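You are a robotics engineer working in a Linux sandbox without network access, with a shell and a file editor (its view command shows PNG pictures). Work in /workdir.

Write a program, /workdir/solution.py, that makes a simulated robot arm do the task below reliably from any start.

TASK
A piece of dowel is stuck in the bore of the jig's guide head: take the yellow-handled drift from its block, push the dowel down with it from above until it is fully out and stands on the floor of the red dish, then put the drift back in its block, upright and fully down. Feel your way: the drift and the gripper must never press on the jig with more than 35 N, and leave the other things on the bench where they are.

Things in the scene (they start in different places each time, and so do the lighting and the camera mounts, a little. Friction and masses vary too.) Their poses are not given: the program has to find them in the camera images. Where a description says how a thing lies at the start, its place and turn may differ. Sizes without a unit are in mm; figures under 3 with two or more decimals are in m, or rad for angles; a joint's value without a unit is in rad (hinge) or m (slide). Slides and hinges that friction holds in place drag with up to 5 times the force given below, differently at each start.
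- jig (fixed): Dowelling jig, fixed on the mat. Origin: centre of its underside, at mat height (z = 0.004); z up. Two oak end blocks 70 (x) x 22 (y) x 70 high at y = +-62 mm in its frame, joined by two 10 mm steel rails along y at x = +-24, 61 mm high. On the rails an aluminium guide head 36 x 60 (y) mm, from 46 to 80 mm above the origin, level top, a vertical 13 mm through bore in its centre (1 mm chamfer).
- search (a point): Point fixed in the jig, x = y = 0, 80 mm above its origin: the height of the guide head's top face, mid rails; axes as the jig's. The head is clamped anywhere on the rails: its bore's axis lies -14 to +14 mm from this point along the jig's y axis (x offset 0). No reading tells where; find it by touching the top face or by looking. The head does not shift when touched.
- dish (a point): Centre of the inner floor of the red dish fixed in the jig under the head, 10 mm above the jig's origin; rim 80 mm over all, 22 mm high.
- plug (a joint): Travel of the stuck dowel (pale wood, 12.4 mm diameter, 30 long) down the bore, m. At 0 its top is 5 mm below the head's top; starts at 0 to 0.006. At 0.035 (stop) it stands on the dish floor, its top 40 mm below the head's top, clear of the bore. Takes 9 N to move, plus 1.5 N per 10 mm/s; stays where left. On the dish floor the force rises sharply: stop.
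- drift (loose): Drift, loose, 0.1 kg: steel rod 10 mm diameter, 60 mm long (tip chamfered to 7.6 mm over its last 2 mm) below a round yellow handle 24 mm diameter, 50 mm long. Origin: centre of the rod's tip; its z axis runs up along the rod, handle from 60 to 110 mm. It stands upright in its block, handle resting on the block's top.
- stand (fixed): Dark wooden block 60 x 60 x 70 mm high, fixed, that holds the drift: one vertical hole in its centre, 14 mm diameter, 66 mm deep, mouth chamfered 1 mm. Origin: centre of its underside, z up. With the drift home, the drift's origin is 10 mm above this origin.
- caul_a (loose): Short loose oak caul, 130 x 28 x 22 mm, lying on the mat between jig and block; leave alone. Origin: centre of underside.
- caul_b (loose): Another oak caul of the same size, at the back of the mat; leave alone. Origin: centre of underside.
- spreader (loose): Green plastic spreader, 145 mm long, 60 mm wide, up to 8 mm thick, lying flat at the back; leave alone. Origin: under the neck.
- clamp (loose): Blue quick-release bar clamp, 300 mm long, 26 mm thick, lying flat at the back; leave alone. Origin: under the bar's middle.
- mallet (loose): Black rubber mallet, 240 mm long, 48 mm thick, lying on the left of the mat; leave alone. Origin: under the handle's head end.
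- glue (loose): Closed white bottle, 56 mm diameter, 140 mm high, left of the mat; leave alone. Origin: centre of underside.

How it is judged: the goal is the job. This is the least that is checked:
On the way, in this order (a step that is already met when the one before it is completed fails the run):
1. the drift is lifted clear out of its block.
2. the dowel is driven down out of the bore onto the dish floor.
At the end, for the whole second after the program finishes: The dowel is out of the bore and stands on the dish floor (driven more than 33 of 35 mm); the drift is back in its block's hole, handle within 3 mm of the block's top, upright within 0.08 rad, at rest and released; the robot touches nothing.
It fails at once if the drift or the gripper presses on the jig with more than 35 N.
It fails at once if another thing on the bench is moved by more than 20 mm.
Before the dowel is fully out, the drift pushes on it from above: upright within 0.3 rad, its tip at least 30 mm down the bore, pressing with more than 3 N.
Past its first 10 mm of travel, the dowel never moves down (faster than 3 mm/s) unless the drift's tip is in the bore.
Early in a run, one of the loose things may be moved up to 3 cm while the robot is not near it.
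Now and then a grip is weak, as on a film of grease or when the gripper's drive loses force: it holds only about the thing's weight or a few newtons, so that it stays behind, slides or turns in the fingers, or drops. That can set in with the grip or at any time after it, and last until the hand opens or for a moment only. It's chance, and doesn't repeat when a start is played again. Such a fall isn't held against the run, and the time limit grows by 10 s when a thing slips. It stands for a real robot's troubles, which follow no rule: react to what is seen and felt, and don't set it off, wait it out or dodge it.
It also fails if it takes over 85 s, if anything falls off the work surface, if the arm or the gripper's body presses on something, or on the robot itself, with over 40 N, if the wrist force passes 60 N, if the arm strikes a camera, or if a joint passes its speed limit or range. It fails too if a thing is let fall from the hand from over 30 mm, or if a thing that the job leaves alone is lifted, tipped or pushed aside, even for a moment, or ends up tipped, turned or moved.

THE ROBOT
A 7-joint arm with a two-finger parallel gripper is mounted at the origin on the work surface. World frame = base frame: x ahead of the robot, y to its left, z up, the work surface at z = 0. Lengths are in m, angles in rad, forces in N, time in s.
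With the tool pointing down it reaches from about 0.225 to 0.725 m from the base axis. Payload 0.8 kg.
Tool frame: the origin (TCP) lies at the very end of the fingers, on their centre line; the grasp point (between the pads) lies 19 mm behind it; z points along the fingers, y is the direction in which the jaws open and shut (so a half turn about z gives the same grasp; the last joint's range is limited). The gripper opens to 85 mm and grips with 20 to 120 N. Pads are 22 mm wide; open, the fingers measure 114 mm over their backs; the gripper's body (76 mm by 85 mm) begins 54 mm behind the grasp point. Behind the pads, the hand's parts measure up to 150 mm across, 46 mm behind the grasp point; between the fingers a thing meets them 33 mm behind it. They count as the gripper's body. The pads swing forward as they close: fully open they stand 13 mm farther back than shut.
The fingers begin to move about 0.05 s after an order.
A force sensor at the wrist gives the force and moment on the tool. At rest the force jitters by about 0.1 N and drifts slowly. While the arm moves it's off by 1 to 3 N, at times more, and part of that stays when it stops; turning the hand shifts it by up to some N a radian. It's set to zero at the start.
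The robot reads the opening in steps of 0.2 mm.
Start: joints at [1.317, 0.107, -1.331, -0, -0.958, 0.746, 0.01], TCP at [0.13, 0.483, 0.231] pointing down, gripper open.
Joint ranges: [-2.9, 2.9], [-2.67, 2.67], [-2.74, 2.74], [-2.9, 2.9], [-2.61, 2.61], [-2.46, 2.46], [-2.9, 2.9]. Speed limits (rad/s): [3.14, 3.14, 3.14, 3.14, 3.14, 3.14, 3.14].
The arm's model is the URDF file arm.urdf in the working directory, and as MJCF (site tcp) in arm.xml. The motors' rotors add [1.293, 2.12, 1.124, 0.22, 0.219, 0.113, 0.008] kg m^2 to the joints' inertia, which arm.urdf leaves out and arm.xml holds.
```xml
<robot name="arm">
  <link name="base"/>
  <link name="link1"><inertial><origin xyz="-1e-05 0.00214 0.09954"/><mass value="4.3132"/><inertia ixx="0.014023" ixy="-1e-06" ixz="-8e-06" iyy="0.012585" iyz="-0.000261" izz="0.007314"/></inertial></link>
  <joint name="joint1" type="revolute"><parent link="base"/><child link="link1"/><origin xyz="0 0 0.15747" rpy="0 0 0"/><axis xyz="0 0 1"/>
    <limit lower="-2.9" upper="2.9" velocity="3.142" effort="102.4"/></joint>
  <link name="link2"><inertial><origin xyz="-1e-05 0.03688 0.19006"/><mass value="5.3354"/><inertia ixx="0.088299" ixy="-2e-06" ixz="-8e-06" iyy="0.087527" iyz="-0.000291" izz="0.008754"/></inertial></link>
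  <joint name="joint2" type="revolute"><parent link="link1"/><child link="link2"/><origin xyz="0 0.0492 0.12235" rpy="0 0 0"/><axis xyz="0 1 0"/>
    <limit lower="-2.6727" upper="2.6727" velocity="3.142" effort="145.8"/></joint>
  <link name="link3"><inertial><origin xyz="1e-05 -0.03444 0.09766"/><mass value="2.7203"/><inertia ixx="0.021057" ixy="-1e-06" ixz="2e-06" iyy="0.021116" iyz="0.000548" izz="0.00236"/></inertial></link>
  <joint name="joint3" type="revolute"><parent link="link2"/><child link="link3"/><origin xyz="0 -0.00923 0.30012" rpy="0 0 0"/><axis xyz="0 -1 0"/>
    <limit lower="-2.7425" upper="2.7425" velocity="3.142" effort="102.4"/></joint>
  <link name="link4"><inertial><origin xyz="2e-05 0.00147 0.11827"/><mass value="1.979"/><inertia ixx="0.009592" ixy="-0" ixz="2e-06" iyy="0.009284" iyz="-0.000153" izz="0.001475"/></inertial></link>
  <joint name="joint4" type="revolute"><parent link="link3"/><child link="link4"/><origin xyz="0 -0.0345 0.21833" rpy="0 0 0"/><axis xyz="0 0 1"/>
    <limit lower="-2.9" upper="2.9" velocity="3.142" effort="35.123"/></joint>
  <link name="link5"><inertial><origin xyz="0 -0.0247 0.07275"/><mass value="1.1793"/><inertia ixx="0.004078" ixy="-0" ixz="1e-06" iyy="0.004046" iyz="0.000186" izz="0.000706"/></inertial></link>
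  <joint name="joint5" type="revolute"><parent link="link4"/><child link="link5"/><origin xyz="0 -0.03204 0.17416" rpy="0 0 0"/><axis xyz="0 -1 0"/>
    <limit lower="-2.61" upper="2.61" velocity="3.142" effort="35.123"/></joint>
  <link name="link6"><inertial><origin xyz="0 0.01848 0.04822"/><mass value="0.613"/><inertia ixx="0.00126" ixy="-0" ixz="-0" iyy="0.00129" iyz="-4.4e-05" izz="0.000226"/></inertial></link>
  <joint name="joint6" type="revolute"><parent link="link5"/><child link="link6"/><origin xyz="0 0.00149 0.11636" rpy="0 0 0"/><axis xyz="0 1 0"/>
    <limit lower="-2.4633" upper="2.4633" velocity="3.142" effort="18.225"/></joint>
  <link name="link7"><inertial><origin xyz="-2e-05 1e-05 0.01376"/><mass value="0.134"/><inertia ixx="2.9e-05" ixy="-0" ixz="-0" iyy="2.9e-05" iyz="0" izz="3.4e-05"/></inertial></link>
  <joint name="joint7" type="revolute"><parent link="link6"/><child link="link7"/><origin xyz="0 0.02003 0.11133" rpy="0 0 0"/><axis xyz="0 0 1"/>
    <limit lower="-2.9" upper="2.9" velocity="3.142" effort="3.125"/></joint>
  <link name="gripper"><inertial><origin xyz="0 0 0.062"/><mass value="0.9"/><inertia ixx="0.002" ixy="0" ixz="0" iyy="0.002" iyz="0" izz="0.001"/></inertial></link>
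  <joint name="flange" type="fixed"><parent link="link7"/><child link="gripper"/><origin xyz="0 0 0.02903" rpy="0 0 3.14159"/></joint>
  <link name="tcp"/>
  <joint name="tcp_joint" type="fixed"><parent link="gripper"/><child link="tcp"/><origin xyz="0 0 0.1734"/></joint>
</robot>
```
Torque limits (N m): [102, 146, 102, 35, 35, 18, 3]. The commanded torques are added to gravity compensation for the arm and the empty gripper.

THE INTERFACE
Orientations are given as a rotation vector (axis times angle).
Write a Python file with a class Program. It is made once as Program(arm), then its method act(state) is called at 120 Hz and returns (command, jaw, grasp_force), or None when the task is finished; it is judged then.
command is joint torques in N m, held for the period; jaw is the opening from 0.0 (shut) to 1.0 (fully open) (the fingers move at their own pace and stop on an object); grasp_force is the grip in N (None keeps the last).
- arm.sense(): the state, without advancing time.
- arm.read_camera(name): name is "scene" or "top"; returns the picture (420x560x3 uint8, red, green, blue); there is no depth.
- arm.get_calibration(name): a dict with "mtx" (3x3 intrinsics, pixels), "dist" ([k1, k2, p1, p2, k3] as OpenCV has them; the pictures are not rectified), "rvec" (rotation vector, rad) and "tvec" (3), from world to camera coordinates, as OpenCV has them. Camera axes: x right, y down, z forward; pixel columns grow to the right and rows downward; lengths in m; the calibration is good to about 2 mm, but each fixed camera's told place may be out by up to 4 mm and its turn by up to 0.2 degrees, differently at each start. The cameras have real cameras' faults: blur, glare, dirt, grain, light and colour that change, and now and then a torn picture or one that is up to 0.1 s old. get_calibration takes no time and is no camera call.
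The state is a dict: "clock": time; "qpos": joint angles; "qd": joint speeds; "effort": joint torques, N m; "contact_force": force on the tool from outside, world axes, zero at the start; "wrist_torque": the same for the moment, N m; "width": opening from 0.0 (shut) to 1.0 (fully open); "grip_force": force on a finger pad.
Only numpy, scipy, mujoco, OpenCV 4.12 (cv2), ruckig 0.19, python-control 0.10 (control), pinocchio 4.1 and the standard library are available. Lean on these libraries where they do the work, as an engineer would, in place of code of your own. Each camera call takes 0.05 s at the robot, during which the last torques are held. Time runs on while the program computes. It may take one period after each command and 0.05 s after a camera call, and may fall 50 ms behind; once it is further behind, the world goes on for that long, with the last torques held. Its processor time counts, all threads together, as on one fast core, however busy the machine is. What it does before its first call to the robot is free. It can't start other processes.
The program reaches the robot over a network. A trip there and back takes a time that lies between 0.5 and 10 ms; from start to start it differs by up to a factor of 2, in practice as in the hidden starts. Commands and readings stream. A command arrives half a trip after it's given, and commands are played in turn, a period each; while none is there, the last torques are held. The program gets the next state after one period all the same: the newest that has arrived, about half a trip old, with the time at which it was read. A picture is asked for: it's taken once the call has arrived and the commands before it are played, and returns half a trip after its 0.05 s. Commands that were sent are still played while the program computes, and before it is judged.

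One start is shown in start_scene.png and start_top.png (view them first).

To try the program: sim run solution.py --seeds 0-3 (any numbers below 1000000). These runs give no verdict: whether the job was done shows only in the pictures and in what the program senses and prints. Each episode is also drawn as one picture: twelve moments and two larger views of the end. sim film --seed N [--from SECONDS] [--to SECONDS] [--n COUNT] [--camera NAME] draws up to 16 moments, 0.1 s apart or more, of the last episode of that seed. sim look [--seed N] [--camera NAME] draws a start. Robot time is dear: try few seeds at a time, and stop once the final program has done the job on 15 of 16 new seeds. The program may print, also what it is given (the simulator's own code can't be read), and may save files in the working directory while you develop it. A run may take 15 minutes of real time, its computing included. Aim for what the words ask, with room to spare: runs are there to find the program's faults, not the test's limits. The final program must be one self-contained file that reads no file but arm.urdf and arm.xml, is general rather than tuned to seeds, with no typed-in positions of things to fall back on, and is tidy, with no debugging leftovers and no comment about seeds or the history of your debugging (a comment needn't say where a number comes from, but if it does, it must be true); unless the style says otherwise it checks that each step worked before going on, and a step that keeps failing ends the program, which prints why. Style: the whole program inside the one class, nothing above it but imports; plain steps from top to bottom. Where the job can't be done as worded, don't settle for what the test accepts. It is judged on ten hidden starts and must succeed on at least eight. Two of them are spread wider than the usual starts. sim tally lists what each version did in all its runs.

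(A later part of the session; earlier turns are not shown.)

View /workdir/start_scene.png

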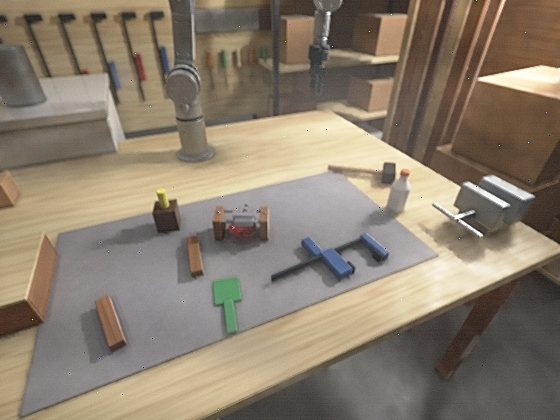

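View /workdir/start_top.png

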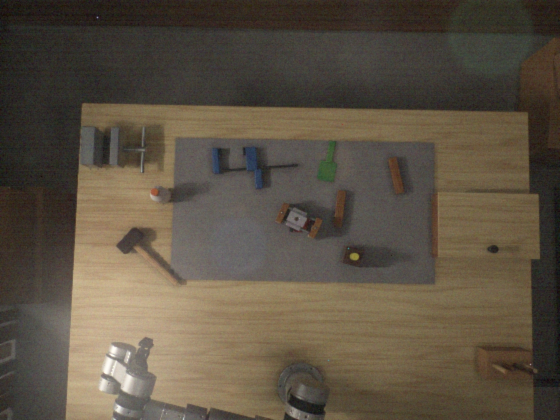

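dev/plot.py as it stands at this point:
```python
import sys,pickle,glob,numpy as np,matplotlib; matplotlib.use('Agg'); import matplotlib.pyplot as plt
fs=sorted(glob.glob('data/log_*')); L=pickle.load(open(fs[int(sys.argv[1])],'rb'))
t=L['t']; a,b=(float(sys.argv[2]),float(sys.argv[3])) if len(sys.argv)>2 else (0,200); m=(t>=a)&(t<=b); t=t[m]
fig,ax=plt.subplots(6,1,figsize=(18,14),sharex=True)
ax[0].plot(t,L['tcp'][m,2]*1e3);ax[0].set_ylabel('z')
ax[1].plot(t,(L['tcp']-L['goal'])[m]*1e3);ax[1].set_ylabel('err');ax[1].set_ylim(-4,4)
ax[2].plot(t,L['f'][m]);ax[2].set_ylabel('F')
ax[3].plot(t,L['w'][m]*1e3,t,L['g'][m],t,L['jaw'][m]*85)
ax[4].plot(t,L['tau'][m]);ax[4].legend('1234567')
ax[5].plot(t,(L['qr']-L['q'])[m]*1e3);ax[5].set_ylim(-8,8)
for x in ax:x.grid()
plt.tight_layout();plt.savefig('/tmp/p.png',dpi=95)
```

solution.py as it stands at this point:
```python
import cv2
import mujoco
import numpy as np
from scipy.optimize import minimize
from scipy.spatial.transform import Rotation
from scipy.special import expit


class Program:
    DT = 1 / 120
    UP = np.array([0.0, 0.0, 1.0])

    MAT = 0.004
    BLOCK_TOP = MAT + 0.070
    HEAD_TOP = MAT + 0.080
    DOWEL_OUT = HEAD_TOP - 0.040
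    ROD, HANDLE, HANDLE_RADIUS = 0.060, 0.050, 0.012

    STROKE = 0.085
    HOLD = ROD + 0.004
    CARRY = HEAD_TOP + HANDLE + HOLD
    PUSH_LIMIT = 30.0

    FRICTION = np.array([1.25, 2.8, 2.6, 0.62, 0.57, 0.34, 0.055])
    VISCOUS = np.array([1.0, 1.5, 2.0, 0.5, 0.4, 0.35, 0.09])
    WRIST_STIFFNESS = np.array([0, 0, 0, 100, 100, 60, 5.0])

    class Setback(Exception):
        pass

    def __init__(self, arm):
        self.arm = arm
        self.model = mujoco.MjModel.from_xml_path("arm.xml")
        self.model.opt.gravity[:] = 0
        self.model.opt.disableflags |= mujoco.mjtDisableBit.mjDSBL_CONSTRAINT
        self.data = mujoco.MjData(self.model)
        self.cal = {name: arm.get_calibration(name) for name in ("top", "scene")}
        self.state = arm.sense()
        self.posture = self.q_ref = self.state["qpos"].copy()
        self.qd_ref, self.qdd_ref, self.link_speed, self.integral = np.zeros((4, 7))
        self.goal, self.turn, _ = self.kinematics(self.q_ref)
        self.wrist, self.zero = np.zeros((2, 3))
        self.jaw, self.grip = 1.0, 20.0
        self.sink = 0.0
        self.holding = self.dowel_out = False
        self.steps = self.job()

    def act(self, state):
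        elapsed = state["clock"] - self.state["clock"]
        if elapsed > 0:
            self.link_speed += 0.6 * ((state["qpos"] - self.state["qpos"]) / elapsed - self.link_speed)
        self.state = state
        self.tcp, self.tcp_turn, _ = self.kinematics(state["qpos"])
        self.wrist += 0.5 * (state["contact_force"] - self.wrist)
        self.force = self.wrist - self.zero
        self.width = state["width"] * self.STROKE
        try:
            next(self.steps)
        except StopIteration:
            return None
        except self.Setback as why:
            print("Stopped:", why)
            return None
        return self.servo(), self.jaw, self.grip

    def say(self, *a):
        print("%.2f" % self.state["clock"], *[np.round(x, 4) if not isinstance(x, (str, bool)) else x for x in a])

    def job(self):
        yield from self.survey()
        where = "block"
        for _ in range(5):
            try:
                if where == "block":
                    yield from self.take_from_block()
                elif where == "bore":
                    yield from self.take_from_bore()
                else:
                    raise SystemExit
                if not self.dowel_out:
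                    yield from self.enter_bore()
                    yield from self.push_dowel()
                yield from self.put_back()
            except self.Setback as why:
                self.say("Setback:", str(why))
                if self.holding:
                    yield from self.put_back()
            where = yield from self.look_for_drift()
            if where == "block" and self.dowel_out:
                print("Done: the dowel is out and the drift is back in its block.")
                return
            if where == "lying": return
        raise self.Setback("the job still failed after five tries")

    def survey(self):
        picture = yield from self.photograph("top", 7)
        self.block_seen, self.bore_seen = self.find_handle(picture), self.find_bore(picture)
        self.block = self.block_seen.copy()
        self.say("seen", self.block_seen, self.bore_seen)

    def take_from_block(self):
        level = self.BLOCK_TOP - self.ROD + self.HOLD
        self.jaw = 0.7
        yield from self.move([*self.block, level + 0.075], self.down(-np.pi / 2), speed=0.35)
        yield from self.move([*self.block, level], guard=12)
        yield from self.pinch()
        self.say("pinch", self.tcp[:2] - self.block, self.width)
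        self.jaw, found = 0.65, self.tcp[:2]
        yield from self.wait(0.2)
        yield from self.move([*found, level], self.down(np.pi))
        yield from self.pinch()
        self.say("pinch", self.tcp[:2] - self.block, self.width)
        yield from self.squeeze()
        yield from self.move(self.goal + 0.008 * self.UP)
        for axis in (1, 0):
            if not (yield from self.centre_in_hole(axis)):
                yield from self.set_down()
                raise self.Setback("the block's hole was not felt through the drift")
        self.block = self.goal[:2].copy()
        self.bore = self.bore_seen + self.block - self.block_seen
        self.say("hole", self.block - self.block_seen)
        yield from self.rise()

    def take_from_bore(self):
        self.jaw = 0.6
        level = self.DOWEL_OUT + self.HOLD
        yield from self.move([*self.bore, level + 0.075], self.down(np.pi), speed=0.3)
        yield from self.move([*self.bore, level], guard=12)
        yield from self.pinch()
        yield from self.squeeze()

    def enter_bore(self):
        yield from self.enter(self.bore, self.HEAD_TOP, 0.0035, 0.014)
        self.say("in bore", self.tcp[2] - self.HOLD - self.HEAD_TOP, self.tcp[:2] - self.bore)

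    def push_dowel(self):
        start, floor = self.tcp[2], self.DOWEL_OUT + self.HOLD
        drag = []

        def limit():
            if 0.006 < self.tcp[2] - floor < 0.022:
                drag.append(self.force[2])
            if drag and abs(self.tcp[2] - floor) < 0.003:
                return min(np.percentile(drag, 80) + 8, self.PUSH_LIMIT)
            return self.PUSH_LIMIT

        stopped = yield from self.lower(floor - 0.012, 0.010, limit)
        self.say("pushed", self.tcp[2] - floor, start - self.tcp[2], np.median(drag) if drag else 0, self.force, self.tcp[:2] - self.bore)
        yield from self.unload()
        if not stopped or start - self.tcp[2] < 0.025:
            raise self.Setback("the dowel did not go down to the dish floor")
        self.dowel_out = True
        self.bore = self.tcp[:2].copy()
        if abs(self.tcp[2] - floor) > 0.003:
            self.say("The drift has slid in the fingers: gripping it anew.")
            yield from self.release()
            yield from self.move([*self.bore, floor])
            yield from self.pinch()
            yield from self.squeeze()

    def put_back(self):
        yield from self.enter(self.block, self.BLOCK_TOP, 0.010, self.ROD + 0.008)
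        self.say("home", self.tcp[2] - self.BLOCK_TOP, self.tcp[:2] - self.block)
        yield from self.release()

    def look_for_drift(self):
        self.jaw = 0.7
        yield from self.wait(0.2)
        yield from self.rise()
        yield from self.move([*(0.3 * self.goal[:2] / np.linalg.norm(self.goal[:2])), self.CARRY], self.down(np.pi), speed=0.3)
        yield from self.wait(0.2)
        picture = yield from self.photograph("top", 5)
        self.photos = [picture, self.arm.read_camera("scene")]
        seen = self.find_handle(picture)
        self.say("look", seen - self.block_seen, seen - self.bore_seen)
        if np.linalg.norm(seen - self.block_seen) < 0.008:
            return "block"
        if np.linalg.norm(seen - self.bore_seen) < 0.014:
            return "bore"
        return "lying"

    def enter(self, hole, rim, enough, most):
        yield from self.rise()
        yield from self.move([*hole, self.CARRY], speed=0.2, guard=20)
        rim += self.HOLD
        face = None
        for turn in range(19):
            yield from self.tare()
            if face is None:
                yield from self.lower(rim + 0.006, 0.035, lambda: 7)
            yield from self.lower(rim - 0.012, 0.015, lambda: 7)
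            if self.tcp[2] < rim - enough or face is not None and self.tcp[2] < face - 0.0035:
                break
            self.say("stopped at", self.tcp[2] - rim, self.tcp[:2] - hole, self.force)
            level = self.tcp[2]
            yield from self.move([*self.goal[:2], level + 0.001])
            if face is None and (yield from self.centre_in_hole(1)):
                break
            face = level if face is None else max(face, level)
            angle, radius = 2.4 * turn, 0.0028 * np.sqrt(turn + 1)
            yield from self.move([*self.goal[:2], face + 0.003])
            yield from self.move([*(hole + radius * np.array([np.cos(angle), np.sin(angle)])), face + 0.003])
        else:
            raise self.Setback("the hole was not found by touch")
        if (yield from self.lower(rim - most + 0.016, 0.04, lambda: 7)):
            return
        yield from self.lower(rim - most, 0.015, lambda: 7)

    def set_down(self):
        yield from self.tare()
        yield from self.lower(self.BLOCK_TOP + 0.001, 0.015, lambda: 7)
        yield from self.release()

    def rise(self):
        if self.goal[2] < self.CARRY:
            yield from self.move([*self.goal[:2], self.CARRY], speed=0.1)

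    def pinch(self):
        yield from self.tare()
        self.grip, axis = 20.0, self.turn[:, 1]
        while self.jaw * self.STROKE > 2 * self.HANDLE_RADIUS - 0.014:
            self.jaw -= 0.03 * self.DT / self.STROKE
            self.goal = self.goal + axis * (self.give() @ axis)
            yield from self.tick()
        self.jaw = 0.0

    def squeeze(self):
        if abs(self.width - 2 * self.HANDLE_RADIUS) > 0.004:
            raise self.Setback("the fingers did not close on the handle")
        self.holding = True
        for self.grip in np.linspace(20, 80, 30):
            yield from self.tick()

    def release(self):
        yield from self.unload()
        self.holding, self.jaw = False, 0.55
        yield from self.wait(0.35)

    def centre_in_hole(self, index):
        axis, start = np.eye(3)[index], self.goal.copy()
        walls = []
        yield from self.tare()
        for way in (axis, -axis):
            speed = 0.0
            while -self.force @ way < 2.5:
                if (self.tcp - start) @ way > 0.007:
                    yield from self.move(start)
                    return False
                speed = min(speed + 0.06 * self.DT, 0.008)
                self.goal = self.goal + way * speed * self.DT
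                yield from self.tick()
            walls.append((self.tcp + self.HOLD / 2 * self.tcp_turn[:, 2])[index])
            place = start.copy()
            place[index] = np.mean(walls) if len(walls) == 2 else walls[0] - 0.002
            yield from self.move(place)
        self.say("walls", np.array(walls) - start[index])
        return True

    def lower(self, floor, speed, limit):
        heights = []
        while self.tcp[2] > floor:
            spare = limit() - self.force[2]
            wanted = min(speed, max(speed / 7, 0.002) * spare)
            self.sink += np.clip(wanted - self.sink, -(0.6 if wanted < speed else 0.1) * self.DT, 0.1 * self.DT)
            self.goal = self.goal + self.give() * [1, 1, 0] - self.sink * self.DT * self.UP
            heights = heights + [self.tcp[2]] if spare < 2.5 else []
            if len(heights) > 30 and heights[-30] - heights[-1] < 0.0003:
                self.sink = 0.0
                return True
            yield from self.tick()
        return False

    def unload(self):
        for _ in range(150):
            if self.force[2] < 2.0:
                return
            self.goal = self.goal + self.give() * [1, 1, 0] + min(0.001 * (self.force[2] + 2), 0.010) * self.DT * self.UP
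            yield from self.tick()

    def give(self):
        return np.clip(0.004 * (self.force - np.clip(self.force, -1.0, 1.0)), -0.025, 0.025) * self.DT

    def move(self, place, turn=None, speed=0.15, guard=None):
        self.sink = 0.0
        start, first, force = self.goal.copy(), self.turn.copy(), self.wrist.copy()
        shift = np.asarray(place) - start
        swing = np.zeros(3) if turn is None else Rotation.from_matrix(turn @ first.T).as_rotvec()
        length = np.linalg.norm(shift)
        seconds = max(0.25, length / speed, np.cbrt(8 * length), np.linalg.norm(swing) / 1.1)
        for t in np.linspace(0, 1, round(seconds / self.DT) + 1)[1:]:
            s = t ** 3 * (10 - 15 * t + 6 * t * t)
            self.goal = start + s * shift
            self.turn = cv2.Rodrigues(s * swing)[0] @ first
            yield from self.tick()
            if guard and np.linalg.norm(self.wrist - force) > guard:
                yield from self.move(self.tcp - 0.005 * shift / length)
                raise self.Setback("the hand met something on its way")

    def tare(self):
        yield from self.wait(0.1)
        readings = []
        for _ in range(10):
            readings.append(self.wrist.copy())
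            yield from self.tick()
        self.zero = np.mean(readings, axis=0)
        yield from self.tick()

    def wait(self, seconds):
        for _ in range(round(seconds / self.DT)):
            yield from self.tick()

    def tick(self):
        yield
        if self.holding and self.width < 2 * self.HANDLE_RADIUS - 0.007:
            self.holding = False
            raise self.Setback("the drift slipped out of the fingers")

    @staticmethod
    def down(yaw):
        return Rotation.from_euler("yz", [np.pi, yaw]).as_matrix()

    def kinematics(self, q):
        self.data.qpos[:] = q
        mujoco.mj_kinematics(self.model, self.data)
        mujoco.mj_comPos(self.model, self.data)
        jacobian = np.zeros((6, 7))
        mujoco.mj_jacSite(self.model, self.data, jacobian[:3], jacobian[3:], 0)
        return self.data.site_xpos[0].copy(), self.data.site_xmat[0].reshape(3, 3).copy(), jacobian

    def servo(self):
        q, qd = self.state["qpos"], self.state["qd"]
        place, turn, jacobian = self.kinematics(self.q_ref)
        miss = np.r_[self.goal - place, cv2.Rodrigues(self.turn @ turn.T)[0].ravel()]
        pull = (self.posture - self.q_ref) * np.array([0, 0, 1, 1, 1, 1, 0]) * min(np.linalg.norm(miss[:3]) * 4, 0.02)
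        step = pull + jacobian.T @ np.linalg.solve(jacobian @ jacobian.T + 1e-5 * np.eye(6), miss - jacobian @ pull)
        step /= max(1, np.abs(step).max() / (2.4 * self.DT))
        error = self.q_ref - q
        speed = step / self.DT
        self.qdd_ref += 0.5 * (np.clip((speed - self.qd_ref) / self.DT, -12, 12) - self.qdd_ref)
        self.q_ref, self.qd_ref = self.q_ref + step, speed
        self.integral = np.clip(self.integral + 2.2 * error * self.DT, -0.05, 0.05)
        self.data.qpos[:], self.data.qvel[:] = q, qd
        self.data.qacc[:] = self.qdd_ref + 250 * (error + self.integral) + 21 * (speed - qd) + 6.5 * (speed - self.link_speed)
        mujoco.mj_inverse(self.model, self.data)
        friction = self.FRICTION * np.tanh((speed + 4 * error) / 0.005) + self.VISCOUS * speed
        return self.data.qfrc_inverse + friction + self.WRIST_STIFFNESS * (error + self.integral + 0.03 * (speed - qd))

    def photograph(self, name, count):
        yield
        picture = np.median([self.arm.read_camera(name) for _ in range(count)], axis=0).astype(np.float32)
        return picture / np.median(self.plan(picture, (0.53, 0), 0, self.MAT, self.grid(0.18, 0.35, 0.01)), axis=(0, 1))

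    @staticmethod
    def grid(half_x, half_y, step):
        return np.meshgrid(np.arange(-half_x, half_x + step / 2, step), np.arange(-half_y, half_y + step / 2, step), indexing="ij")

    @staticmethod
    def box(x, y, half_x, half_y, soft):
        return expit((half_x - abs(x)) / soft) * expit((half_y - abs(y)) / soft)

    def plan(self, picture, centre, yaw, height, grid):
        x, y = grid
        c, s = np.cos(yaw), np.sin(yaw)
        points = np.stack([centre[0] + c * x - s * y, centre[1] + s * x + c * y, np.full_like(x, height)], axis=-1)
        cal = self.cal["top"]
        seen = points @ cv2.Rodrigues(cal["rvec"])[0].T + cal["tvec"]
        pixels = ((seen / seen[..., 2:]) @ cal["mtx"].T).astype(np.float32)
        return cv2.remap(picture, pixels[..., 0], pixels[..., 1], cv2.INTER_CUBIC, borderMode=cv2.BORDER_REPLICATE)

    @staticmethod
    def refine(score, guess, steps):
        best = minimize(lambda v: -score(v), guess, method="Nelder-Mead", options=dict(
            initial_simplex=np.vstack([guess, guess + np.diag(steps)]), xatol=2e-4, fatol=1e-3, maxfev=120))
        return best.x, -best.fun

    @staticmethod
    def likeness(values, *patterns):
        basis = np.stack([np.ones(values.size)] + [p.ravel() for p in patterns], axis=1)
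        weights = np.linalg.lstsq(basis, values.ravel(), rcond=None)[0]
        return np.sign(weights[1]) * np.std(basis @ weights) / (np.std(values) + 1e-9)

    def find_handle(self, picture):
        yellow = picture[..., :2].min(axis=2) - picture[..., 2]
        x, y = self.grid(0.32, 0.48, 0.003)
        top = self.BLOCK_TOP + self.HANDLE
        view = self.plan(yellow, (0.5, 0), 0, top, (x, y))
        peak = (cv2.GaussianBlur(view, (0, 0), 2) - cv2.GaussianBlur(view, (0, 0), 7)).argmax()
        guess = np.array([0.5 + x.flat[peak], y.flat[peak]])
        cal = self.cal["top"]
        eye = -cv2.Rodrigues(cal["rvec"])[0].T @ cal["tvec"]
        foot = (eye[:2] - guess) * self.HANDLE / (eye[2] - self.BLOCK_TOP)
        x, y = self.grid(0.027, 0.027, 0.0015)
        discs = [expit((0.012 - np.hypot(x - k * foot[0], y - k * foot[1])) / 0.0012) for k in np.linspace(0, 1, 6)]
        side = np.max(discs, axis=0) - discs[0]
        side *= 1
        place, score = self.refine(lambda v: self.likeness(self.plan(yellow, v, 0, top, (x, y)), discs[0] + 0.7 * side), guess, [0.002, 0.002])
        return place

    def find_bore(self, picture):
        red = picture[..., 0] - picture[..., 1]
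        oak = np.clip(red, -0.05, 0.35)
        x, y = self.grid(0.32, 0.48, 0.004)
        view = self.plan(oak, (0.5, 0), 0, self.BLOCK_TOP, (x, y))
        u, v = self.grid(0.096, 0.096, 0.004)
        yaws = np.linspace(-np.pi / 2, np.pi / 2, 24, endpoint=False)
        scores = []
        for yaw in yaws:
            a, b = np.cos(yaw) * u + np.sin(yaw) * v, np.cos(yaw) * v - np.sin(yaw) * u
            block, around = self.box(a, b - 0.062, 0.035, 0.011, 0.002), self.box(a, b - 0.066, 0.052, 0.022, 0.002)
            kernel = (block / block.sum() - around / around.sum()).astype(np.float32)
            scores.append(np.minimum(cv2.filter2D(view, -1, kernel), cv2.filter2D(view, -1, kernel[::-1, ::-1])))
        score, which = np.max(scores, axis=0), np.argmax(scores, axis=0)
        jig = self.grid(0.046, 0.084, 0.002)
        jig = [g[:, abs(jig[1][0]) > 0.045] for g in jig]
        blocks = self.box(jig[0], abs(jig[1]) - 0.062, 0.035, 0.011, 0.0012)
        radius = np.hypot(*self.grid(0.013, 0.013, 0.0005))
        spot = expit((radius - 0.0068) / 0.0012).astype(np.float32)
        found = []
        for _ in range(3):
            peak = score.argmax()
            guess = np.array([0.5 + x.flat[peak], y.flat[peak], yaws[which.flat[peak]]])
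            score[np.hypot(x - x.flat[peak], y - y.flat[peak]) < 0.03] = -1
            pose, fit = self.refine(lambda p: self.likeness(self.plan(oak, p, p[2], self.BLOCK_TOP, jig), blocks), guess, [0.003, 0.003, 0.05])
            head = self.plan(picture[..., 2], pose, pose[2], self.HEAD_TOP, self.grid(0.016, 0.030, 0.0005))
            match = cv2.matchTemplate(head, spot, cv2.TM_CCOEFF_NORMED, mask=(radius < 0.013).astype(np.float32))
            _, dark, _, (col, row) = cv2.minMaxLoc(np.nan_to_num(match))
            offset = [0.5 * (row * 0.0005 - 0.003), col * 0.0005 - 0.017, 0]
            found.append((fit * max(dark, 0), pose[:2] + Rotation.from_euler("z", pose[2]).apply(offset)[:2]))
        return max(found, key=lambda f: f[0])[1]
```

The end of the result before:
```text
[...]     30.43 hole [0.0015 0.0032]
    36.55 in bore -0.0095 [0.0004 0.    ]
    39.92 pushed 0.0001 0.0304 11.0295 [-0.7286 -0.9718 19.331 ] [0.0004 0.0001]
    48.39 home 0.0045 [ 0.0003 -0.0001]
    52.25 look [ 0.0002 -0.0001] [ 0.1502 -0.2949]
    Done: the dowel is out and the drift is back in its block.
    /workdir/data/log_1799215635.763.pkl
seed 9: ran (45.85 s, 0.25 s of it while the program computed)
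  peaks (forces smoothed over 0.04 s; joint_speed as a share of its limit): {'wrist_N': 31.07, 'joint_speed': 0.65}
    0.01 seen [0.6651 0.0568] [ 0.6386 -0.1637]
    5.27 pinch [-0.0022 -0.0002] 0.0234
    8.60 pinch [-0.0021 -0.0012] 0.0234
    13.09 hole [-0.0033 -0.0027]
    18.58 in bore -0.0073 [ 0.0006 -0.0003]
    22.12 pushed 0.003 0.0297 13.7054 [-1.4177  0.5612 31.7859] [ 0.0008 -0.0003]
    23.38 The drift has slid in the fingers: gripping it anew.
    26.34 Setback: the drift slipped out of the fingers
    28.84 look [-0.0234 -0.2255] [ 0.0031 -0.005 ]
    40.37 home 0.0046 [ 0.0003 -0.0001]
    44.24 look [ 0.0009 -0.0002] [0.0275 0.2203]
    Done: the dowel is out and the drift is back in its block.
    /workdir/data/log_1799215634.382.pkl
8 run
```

```bash
cd /workdir; python dev/plot.py -2 7 32; cp /tmp/p.png /tmp/p9.png; python dev/plot.py -1 6 18; sim film --seed 9 --from 21 --to 28 --n 12
```

View /tmp/p9.png

View /tmp/p.png

```text
picture: /workdir/pics/part_0_9.png
```

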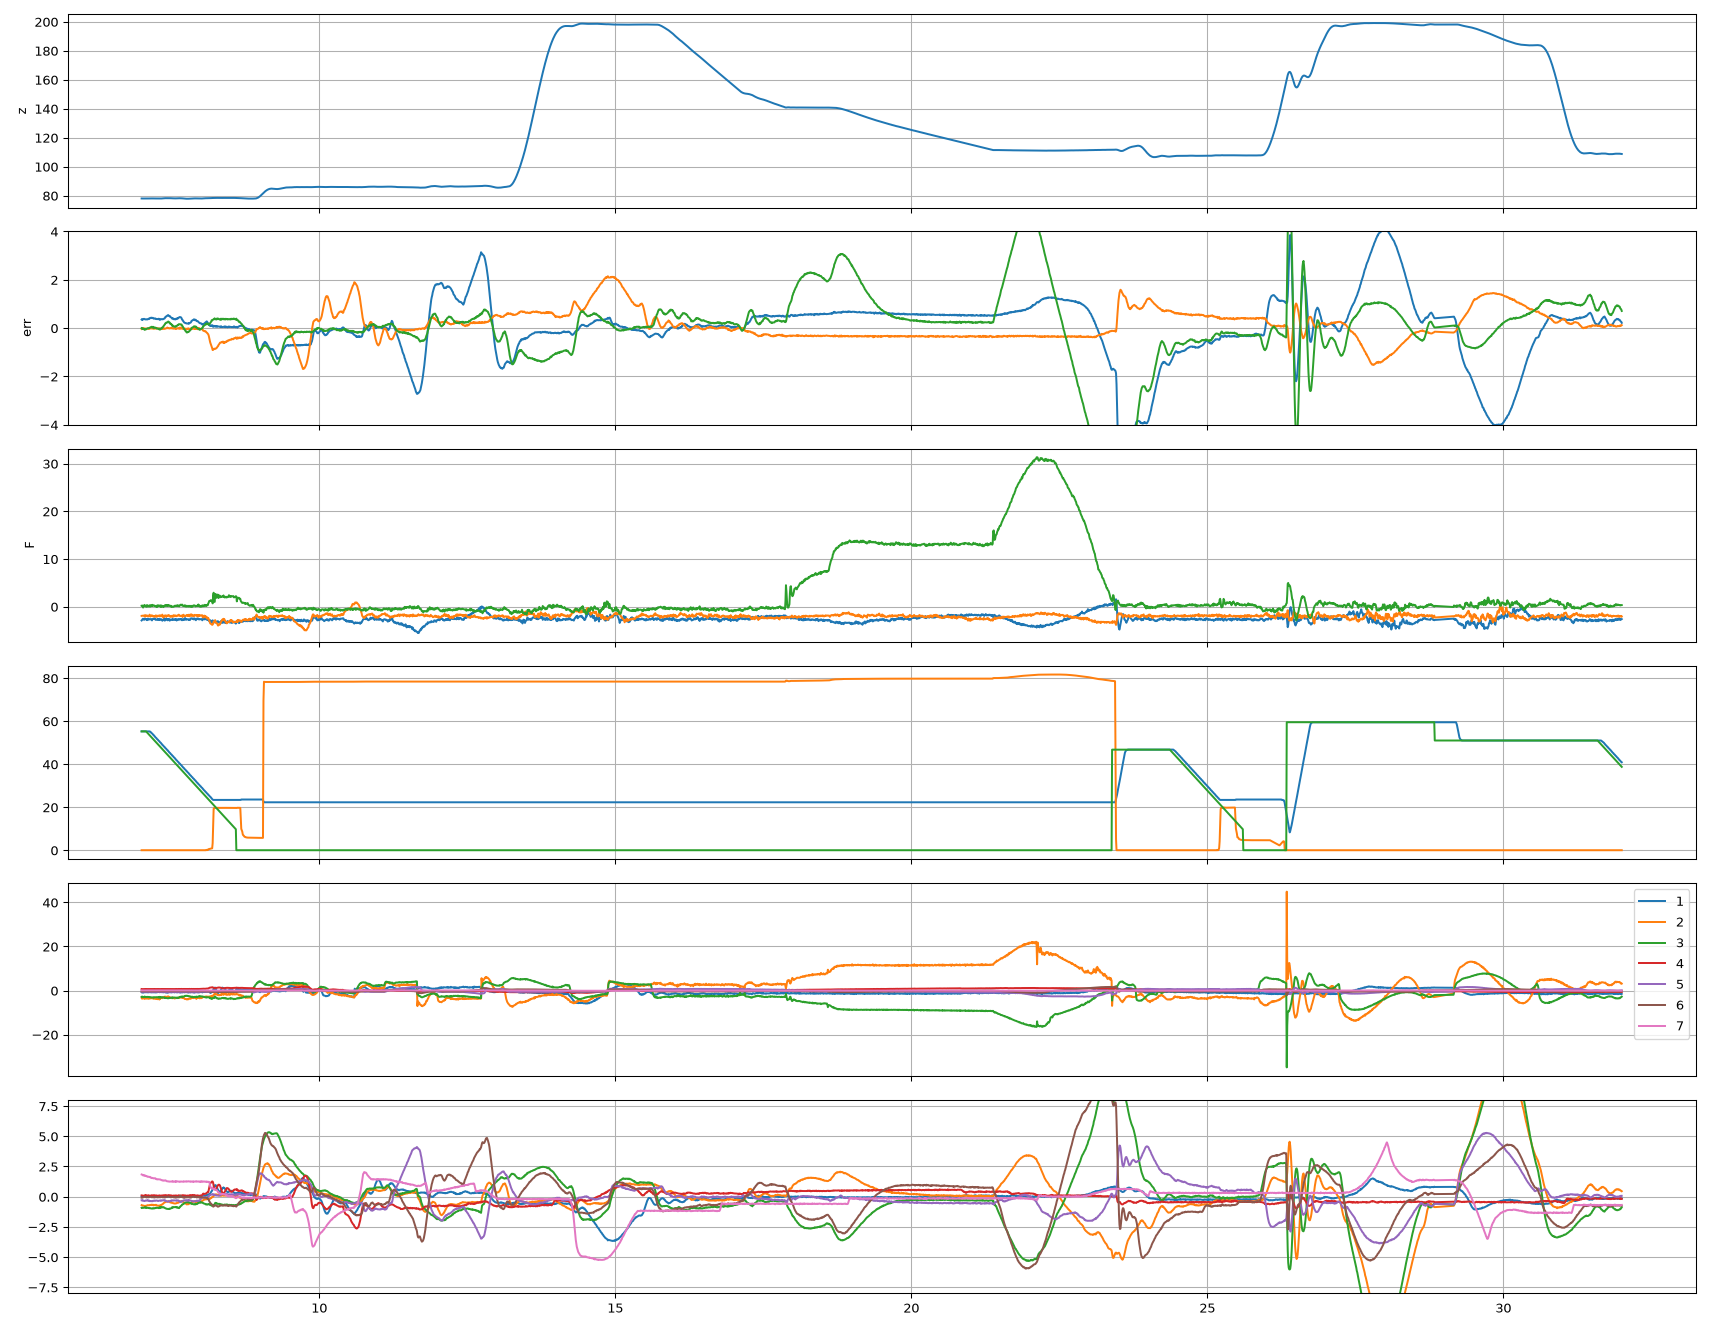

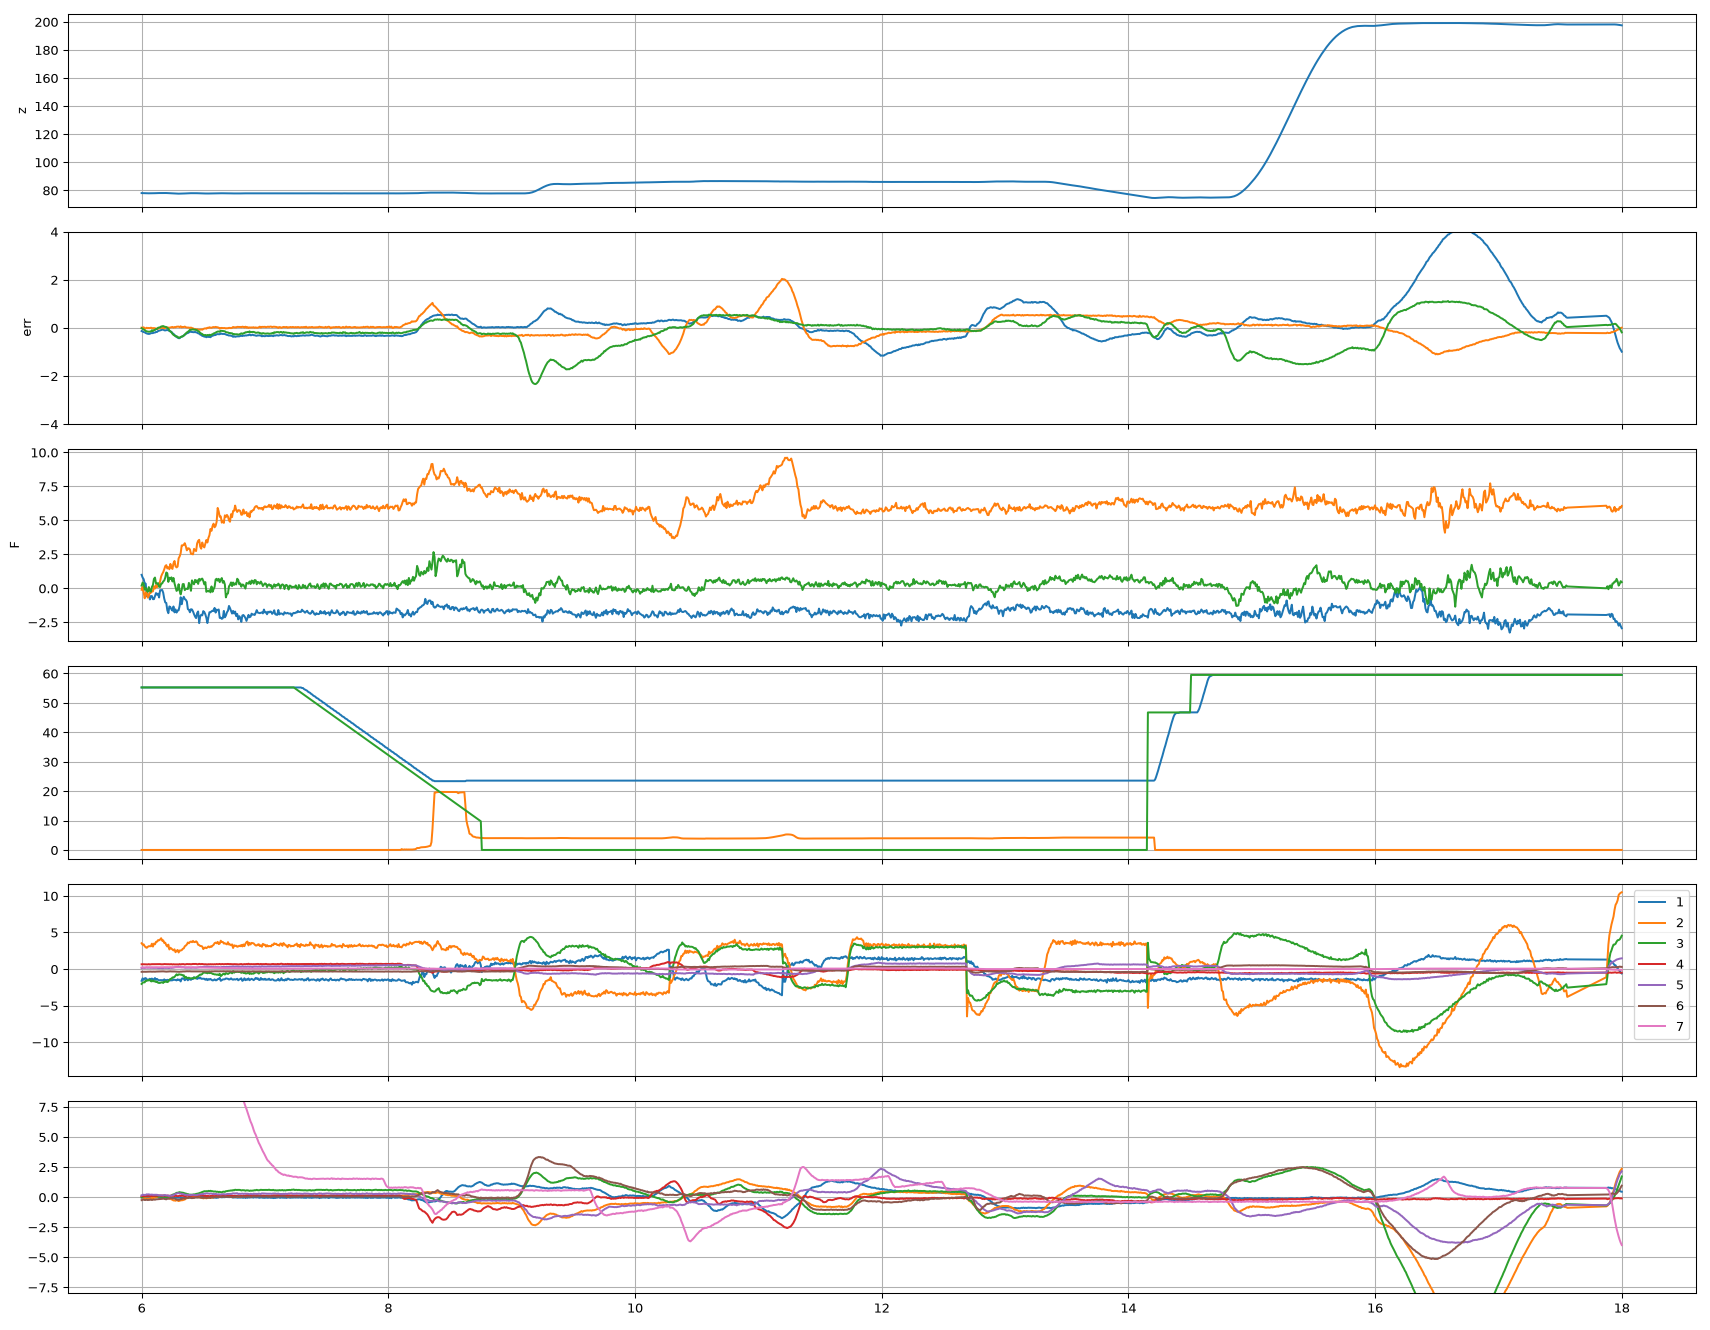

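```bash
cd /workdir; cat > dev/droptail.py <<'E'


_Q = Program
class Program(_Q):
    """Test harness: lets go in mid-carry, to try the recovery."""
    def act(self, st):
        if not hasattr(self, 'dropped'):
            self.dropped = 0
            self.frac = 0.15 + 0.7 * (self.cal['top']['tvec'][0] * 1e4 % 1)
        out = _Q.act(self, st)
        if out and self.holding and hasattr(self, 'bore') and not self.dropped and self.tcp[2] > 0.18:
            if np.linalg.norm(self.tcp[:2] - self.block) > self.frac * np.linalg.norm(self.bore - self.block):
                self.dropped = st['clock']; print('HARNESS drop at', st['clock'], self.tcp)
        if out and self.dropped and st['clock'] < self.dropped + 0.2:
            return out[0], 0.33, out[2]
        return out
E
sed -i 's/self.photos = \[picture, self.arm.read_camera("scene")\]/self.photos = [picture, (yield from self.photograph("scene", 5)), self.block_seen, self.block, self.bore]/' solution.py
cat solution.py dev/tail.py dev/droptail.py > dev/run.py; sim run dev/run.py --seeds 2-5 | grep -v -e walls -e printed -e pinch
```

```text
seed 2: ran (18.8 s, 0.2 s of it while the program computed)
  peaks (forces smoothed over 0.04 s; joint_speed as a share of its limit): {'wrist_N': 3.52, 'joint_speed': 0.65}
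    0.01 seen [ 0.5868 -0.0735] [0.5642 0.1253]
    13.22 hole [-0.0016 -0.001 ]
    HARNESS drop at 14.925 [0.57399076 0.02586124 0.19837215]
    15.27 Setback: the drift slipped out of the fingers
    17.24 look [-0.2528  0.3842] [-0.2302  0.1854]
    /workdir/data/log_1799215726.643.pkl
seed 3: ran (18.64 s, 0.18 s of it while the program computed)
  peaks (forces smoothed over 0.04 s; joint_speed as a share of its limit): {'wrist_N': 7.63, 'joint_speed': 0.65}
    0.01 seen [0.5283 0.1906] [ 0.4727 -0.1242]
    13.16 hole [0.0006 0.003 ]
    HARNESS drop at 14.925 [0.51083105 0.08970141 0.19844026]
    15.27 Setback: the drift slipped out of the fingers
    17.09 look [ 0.1079 -0.232 ] [0.1636 0.0828]
    /workdir/data/log_1799215727.260.pkl
seed 4: ran (19.3 s, 0.23 s of it while the program computed)
  peaks (forces smoothed over 0.04 s; joint_speed as a share of its limit): {'wrist_N': 7.44, 'joint_speed': 0.65}
    0.01 seen [ 0.6028 -0.1238] [0.596  0.1535]
    13.75 hole [ 0.0018 -0.0016]
    HARNESS drop at 15.3917 [ 0.60280296 -0.04596551  0.19846442]
    15.73 Setback: the drift slipped out of the fingers
    17.75 look [0.1226 0.1057] [ 0.1294 -0.1716]
    /workdir/data/log_1799215726.368.pkl
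seed 5: ran (19.06 s, 0.17 s of it while the program computed)
  peaks (forces smoothed over 0.04 s; joint_speed as a share of its limit): {'wrist_N': 2.97, 'joint_speed': 0.66}
    0.01 seen [0.6578 0.1466] [ 0.5603 -0.1732]
    13.00 hole [-0.0015 -0.0004]
    HARNESS drop at 15.1667 [ 0.58555796 -0.08658436  0.19804615]
    15.51 Setback: the drift slipped out of the fingers
    17.50 look [-0.1064 -0.3437] [-0.0088 -0.0238]
    /workdir/data/log_1799215726.589.pkl
seed 2 drawn, picture: /workdir/pics/film_31_2.png
seed 3 drawn, picture: /workdir/pics/film_31_3.png
seed 4 drawn, picture: /workdir/pics/film_31_4.png
seed 5 drawn, picture: /workdir/pics/film_31_5.png
4 run
```

```bash
cd /workdir; cat > dev/pics.py <<'E'
import sys,pickle,glob,numpy as np,cv2
rows=[]
for f in sorted(glob.glob('data/log_*'))[-int(sys.argv[1]):]:
    L=pickle.load(open(f,'rb'));a,b=L['photos'][:2]
    a=a[120:330,150:450];b=b[140:350,80:380]
    rows.append(np.hstack([cv2.resize(np.clip(x/np.median(x)*110,0,255).astype('u1')[...,::-1],None,fx=3,fy=3,interpolation=cv2.INTER_CUBIC) for x in(a,b)])[60:560])
cv2.imwrite('/tmp/a.png',np.vstack(rows))
E
python dev/pics.py 4; sim film --seed 2 --from 14.9 --to 17 --n 12
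```

View /tmp/a.png

```text
picture: /workdir/pics/part_1_2.png
```

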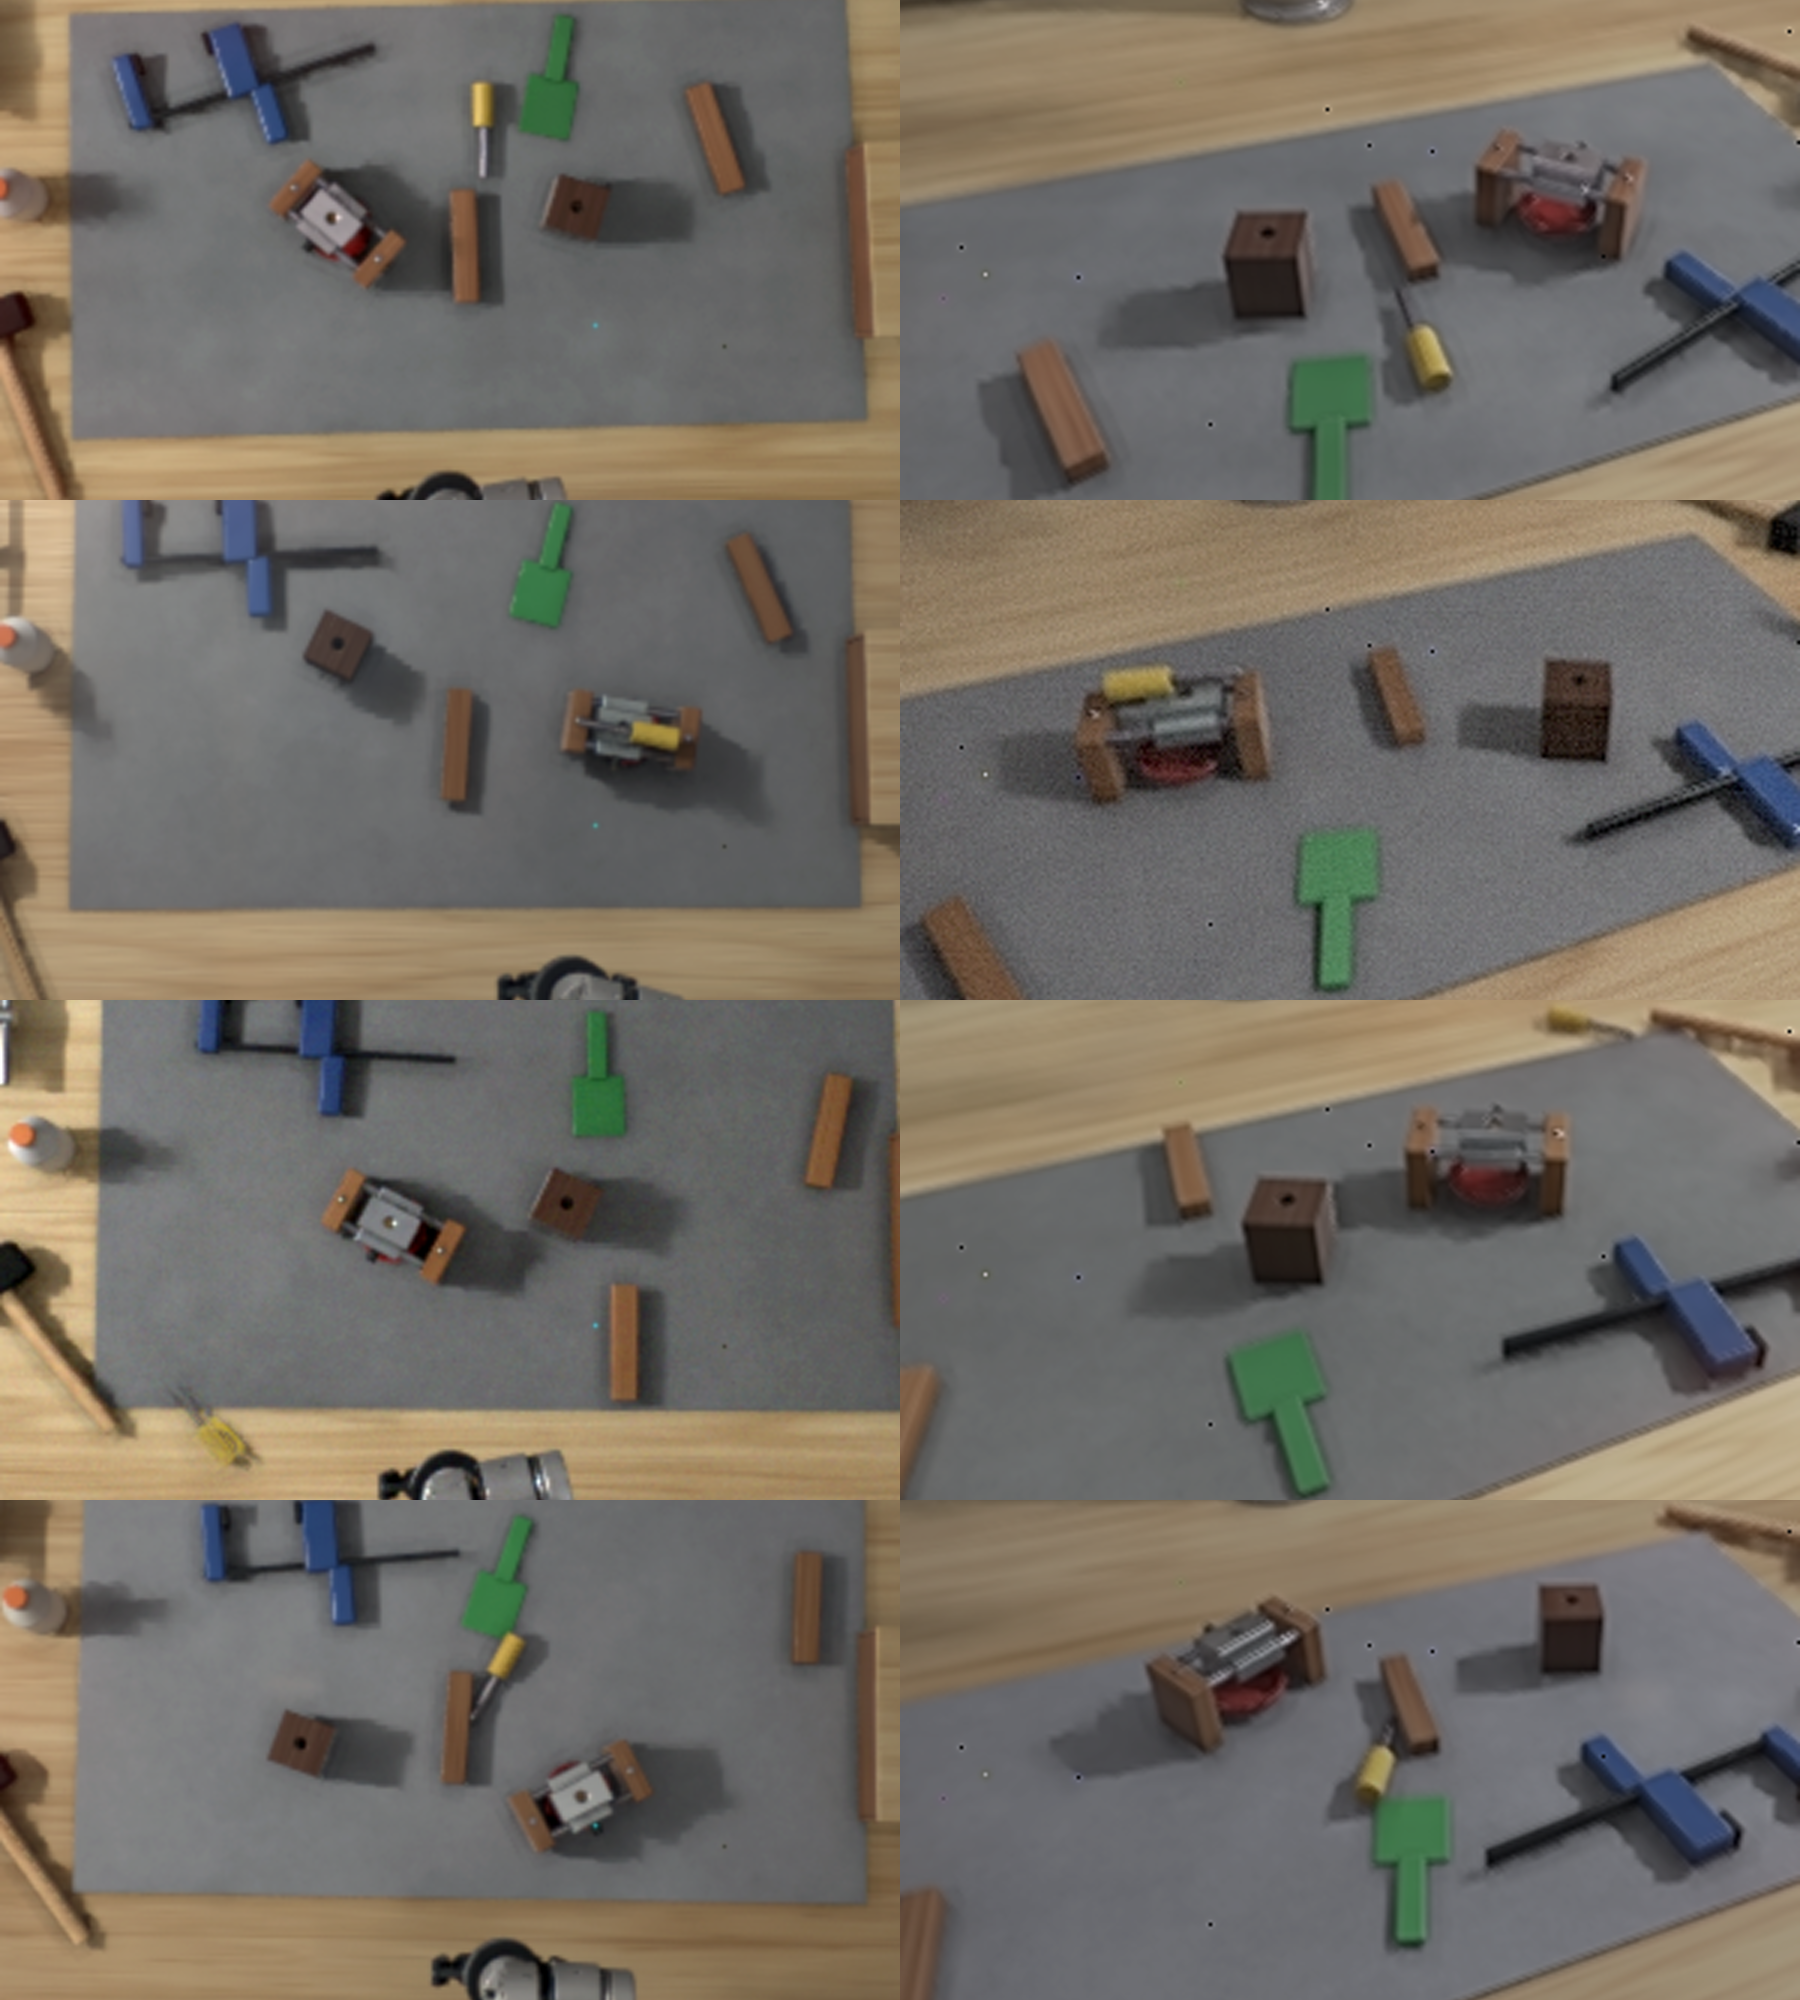

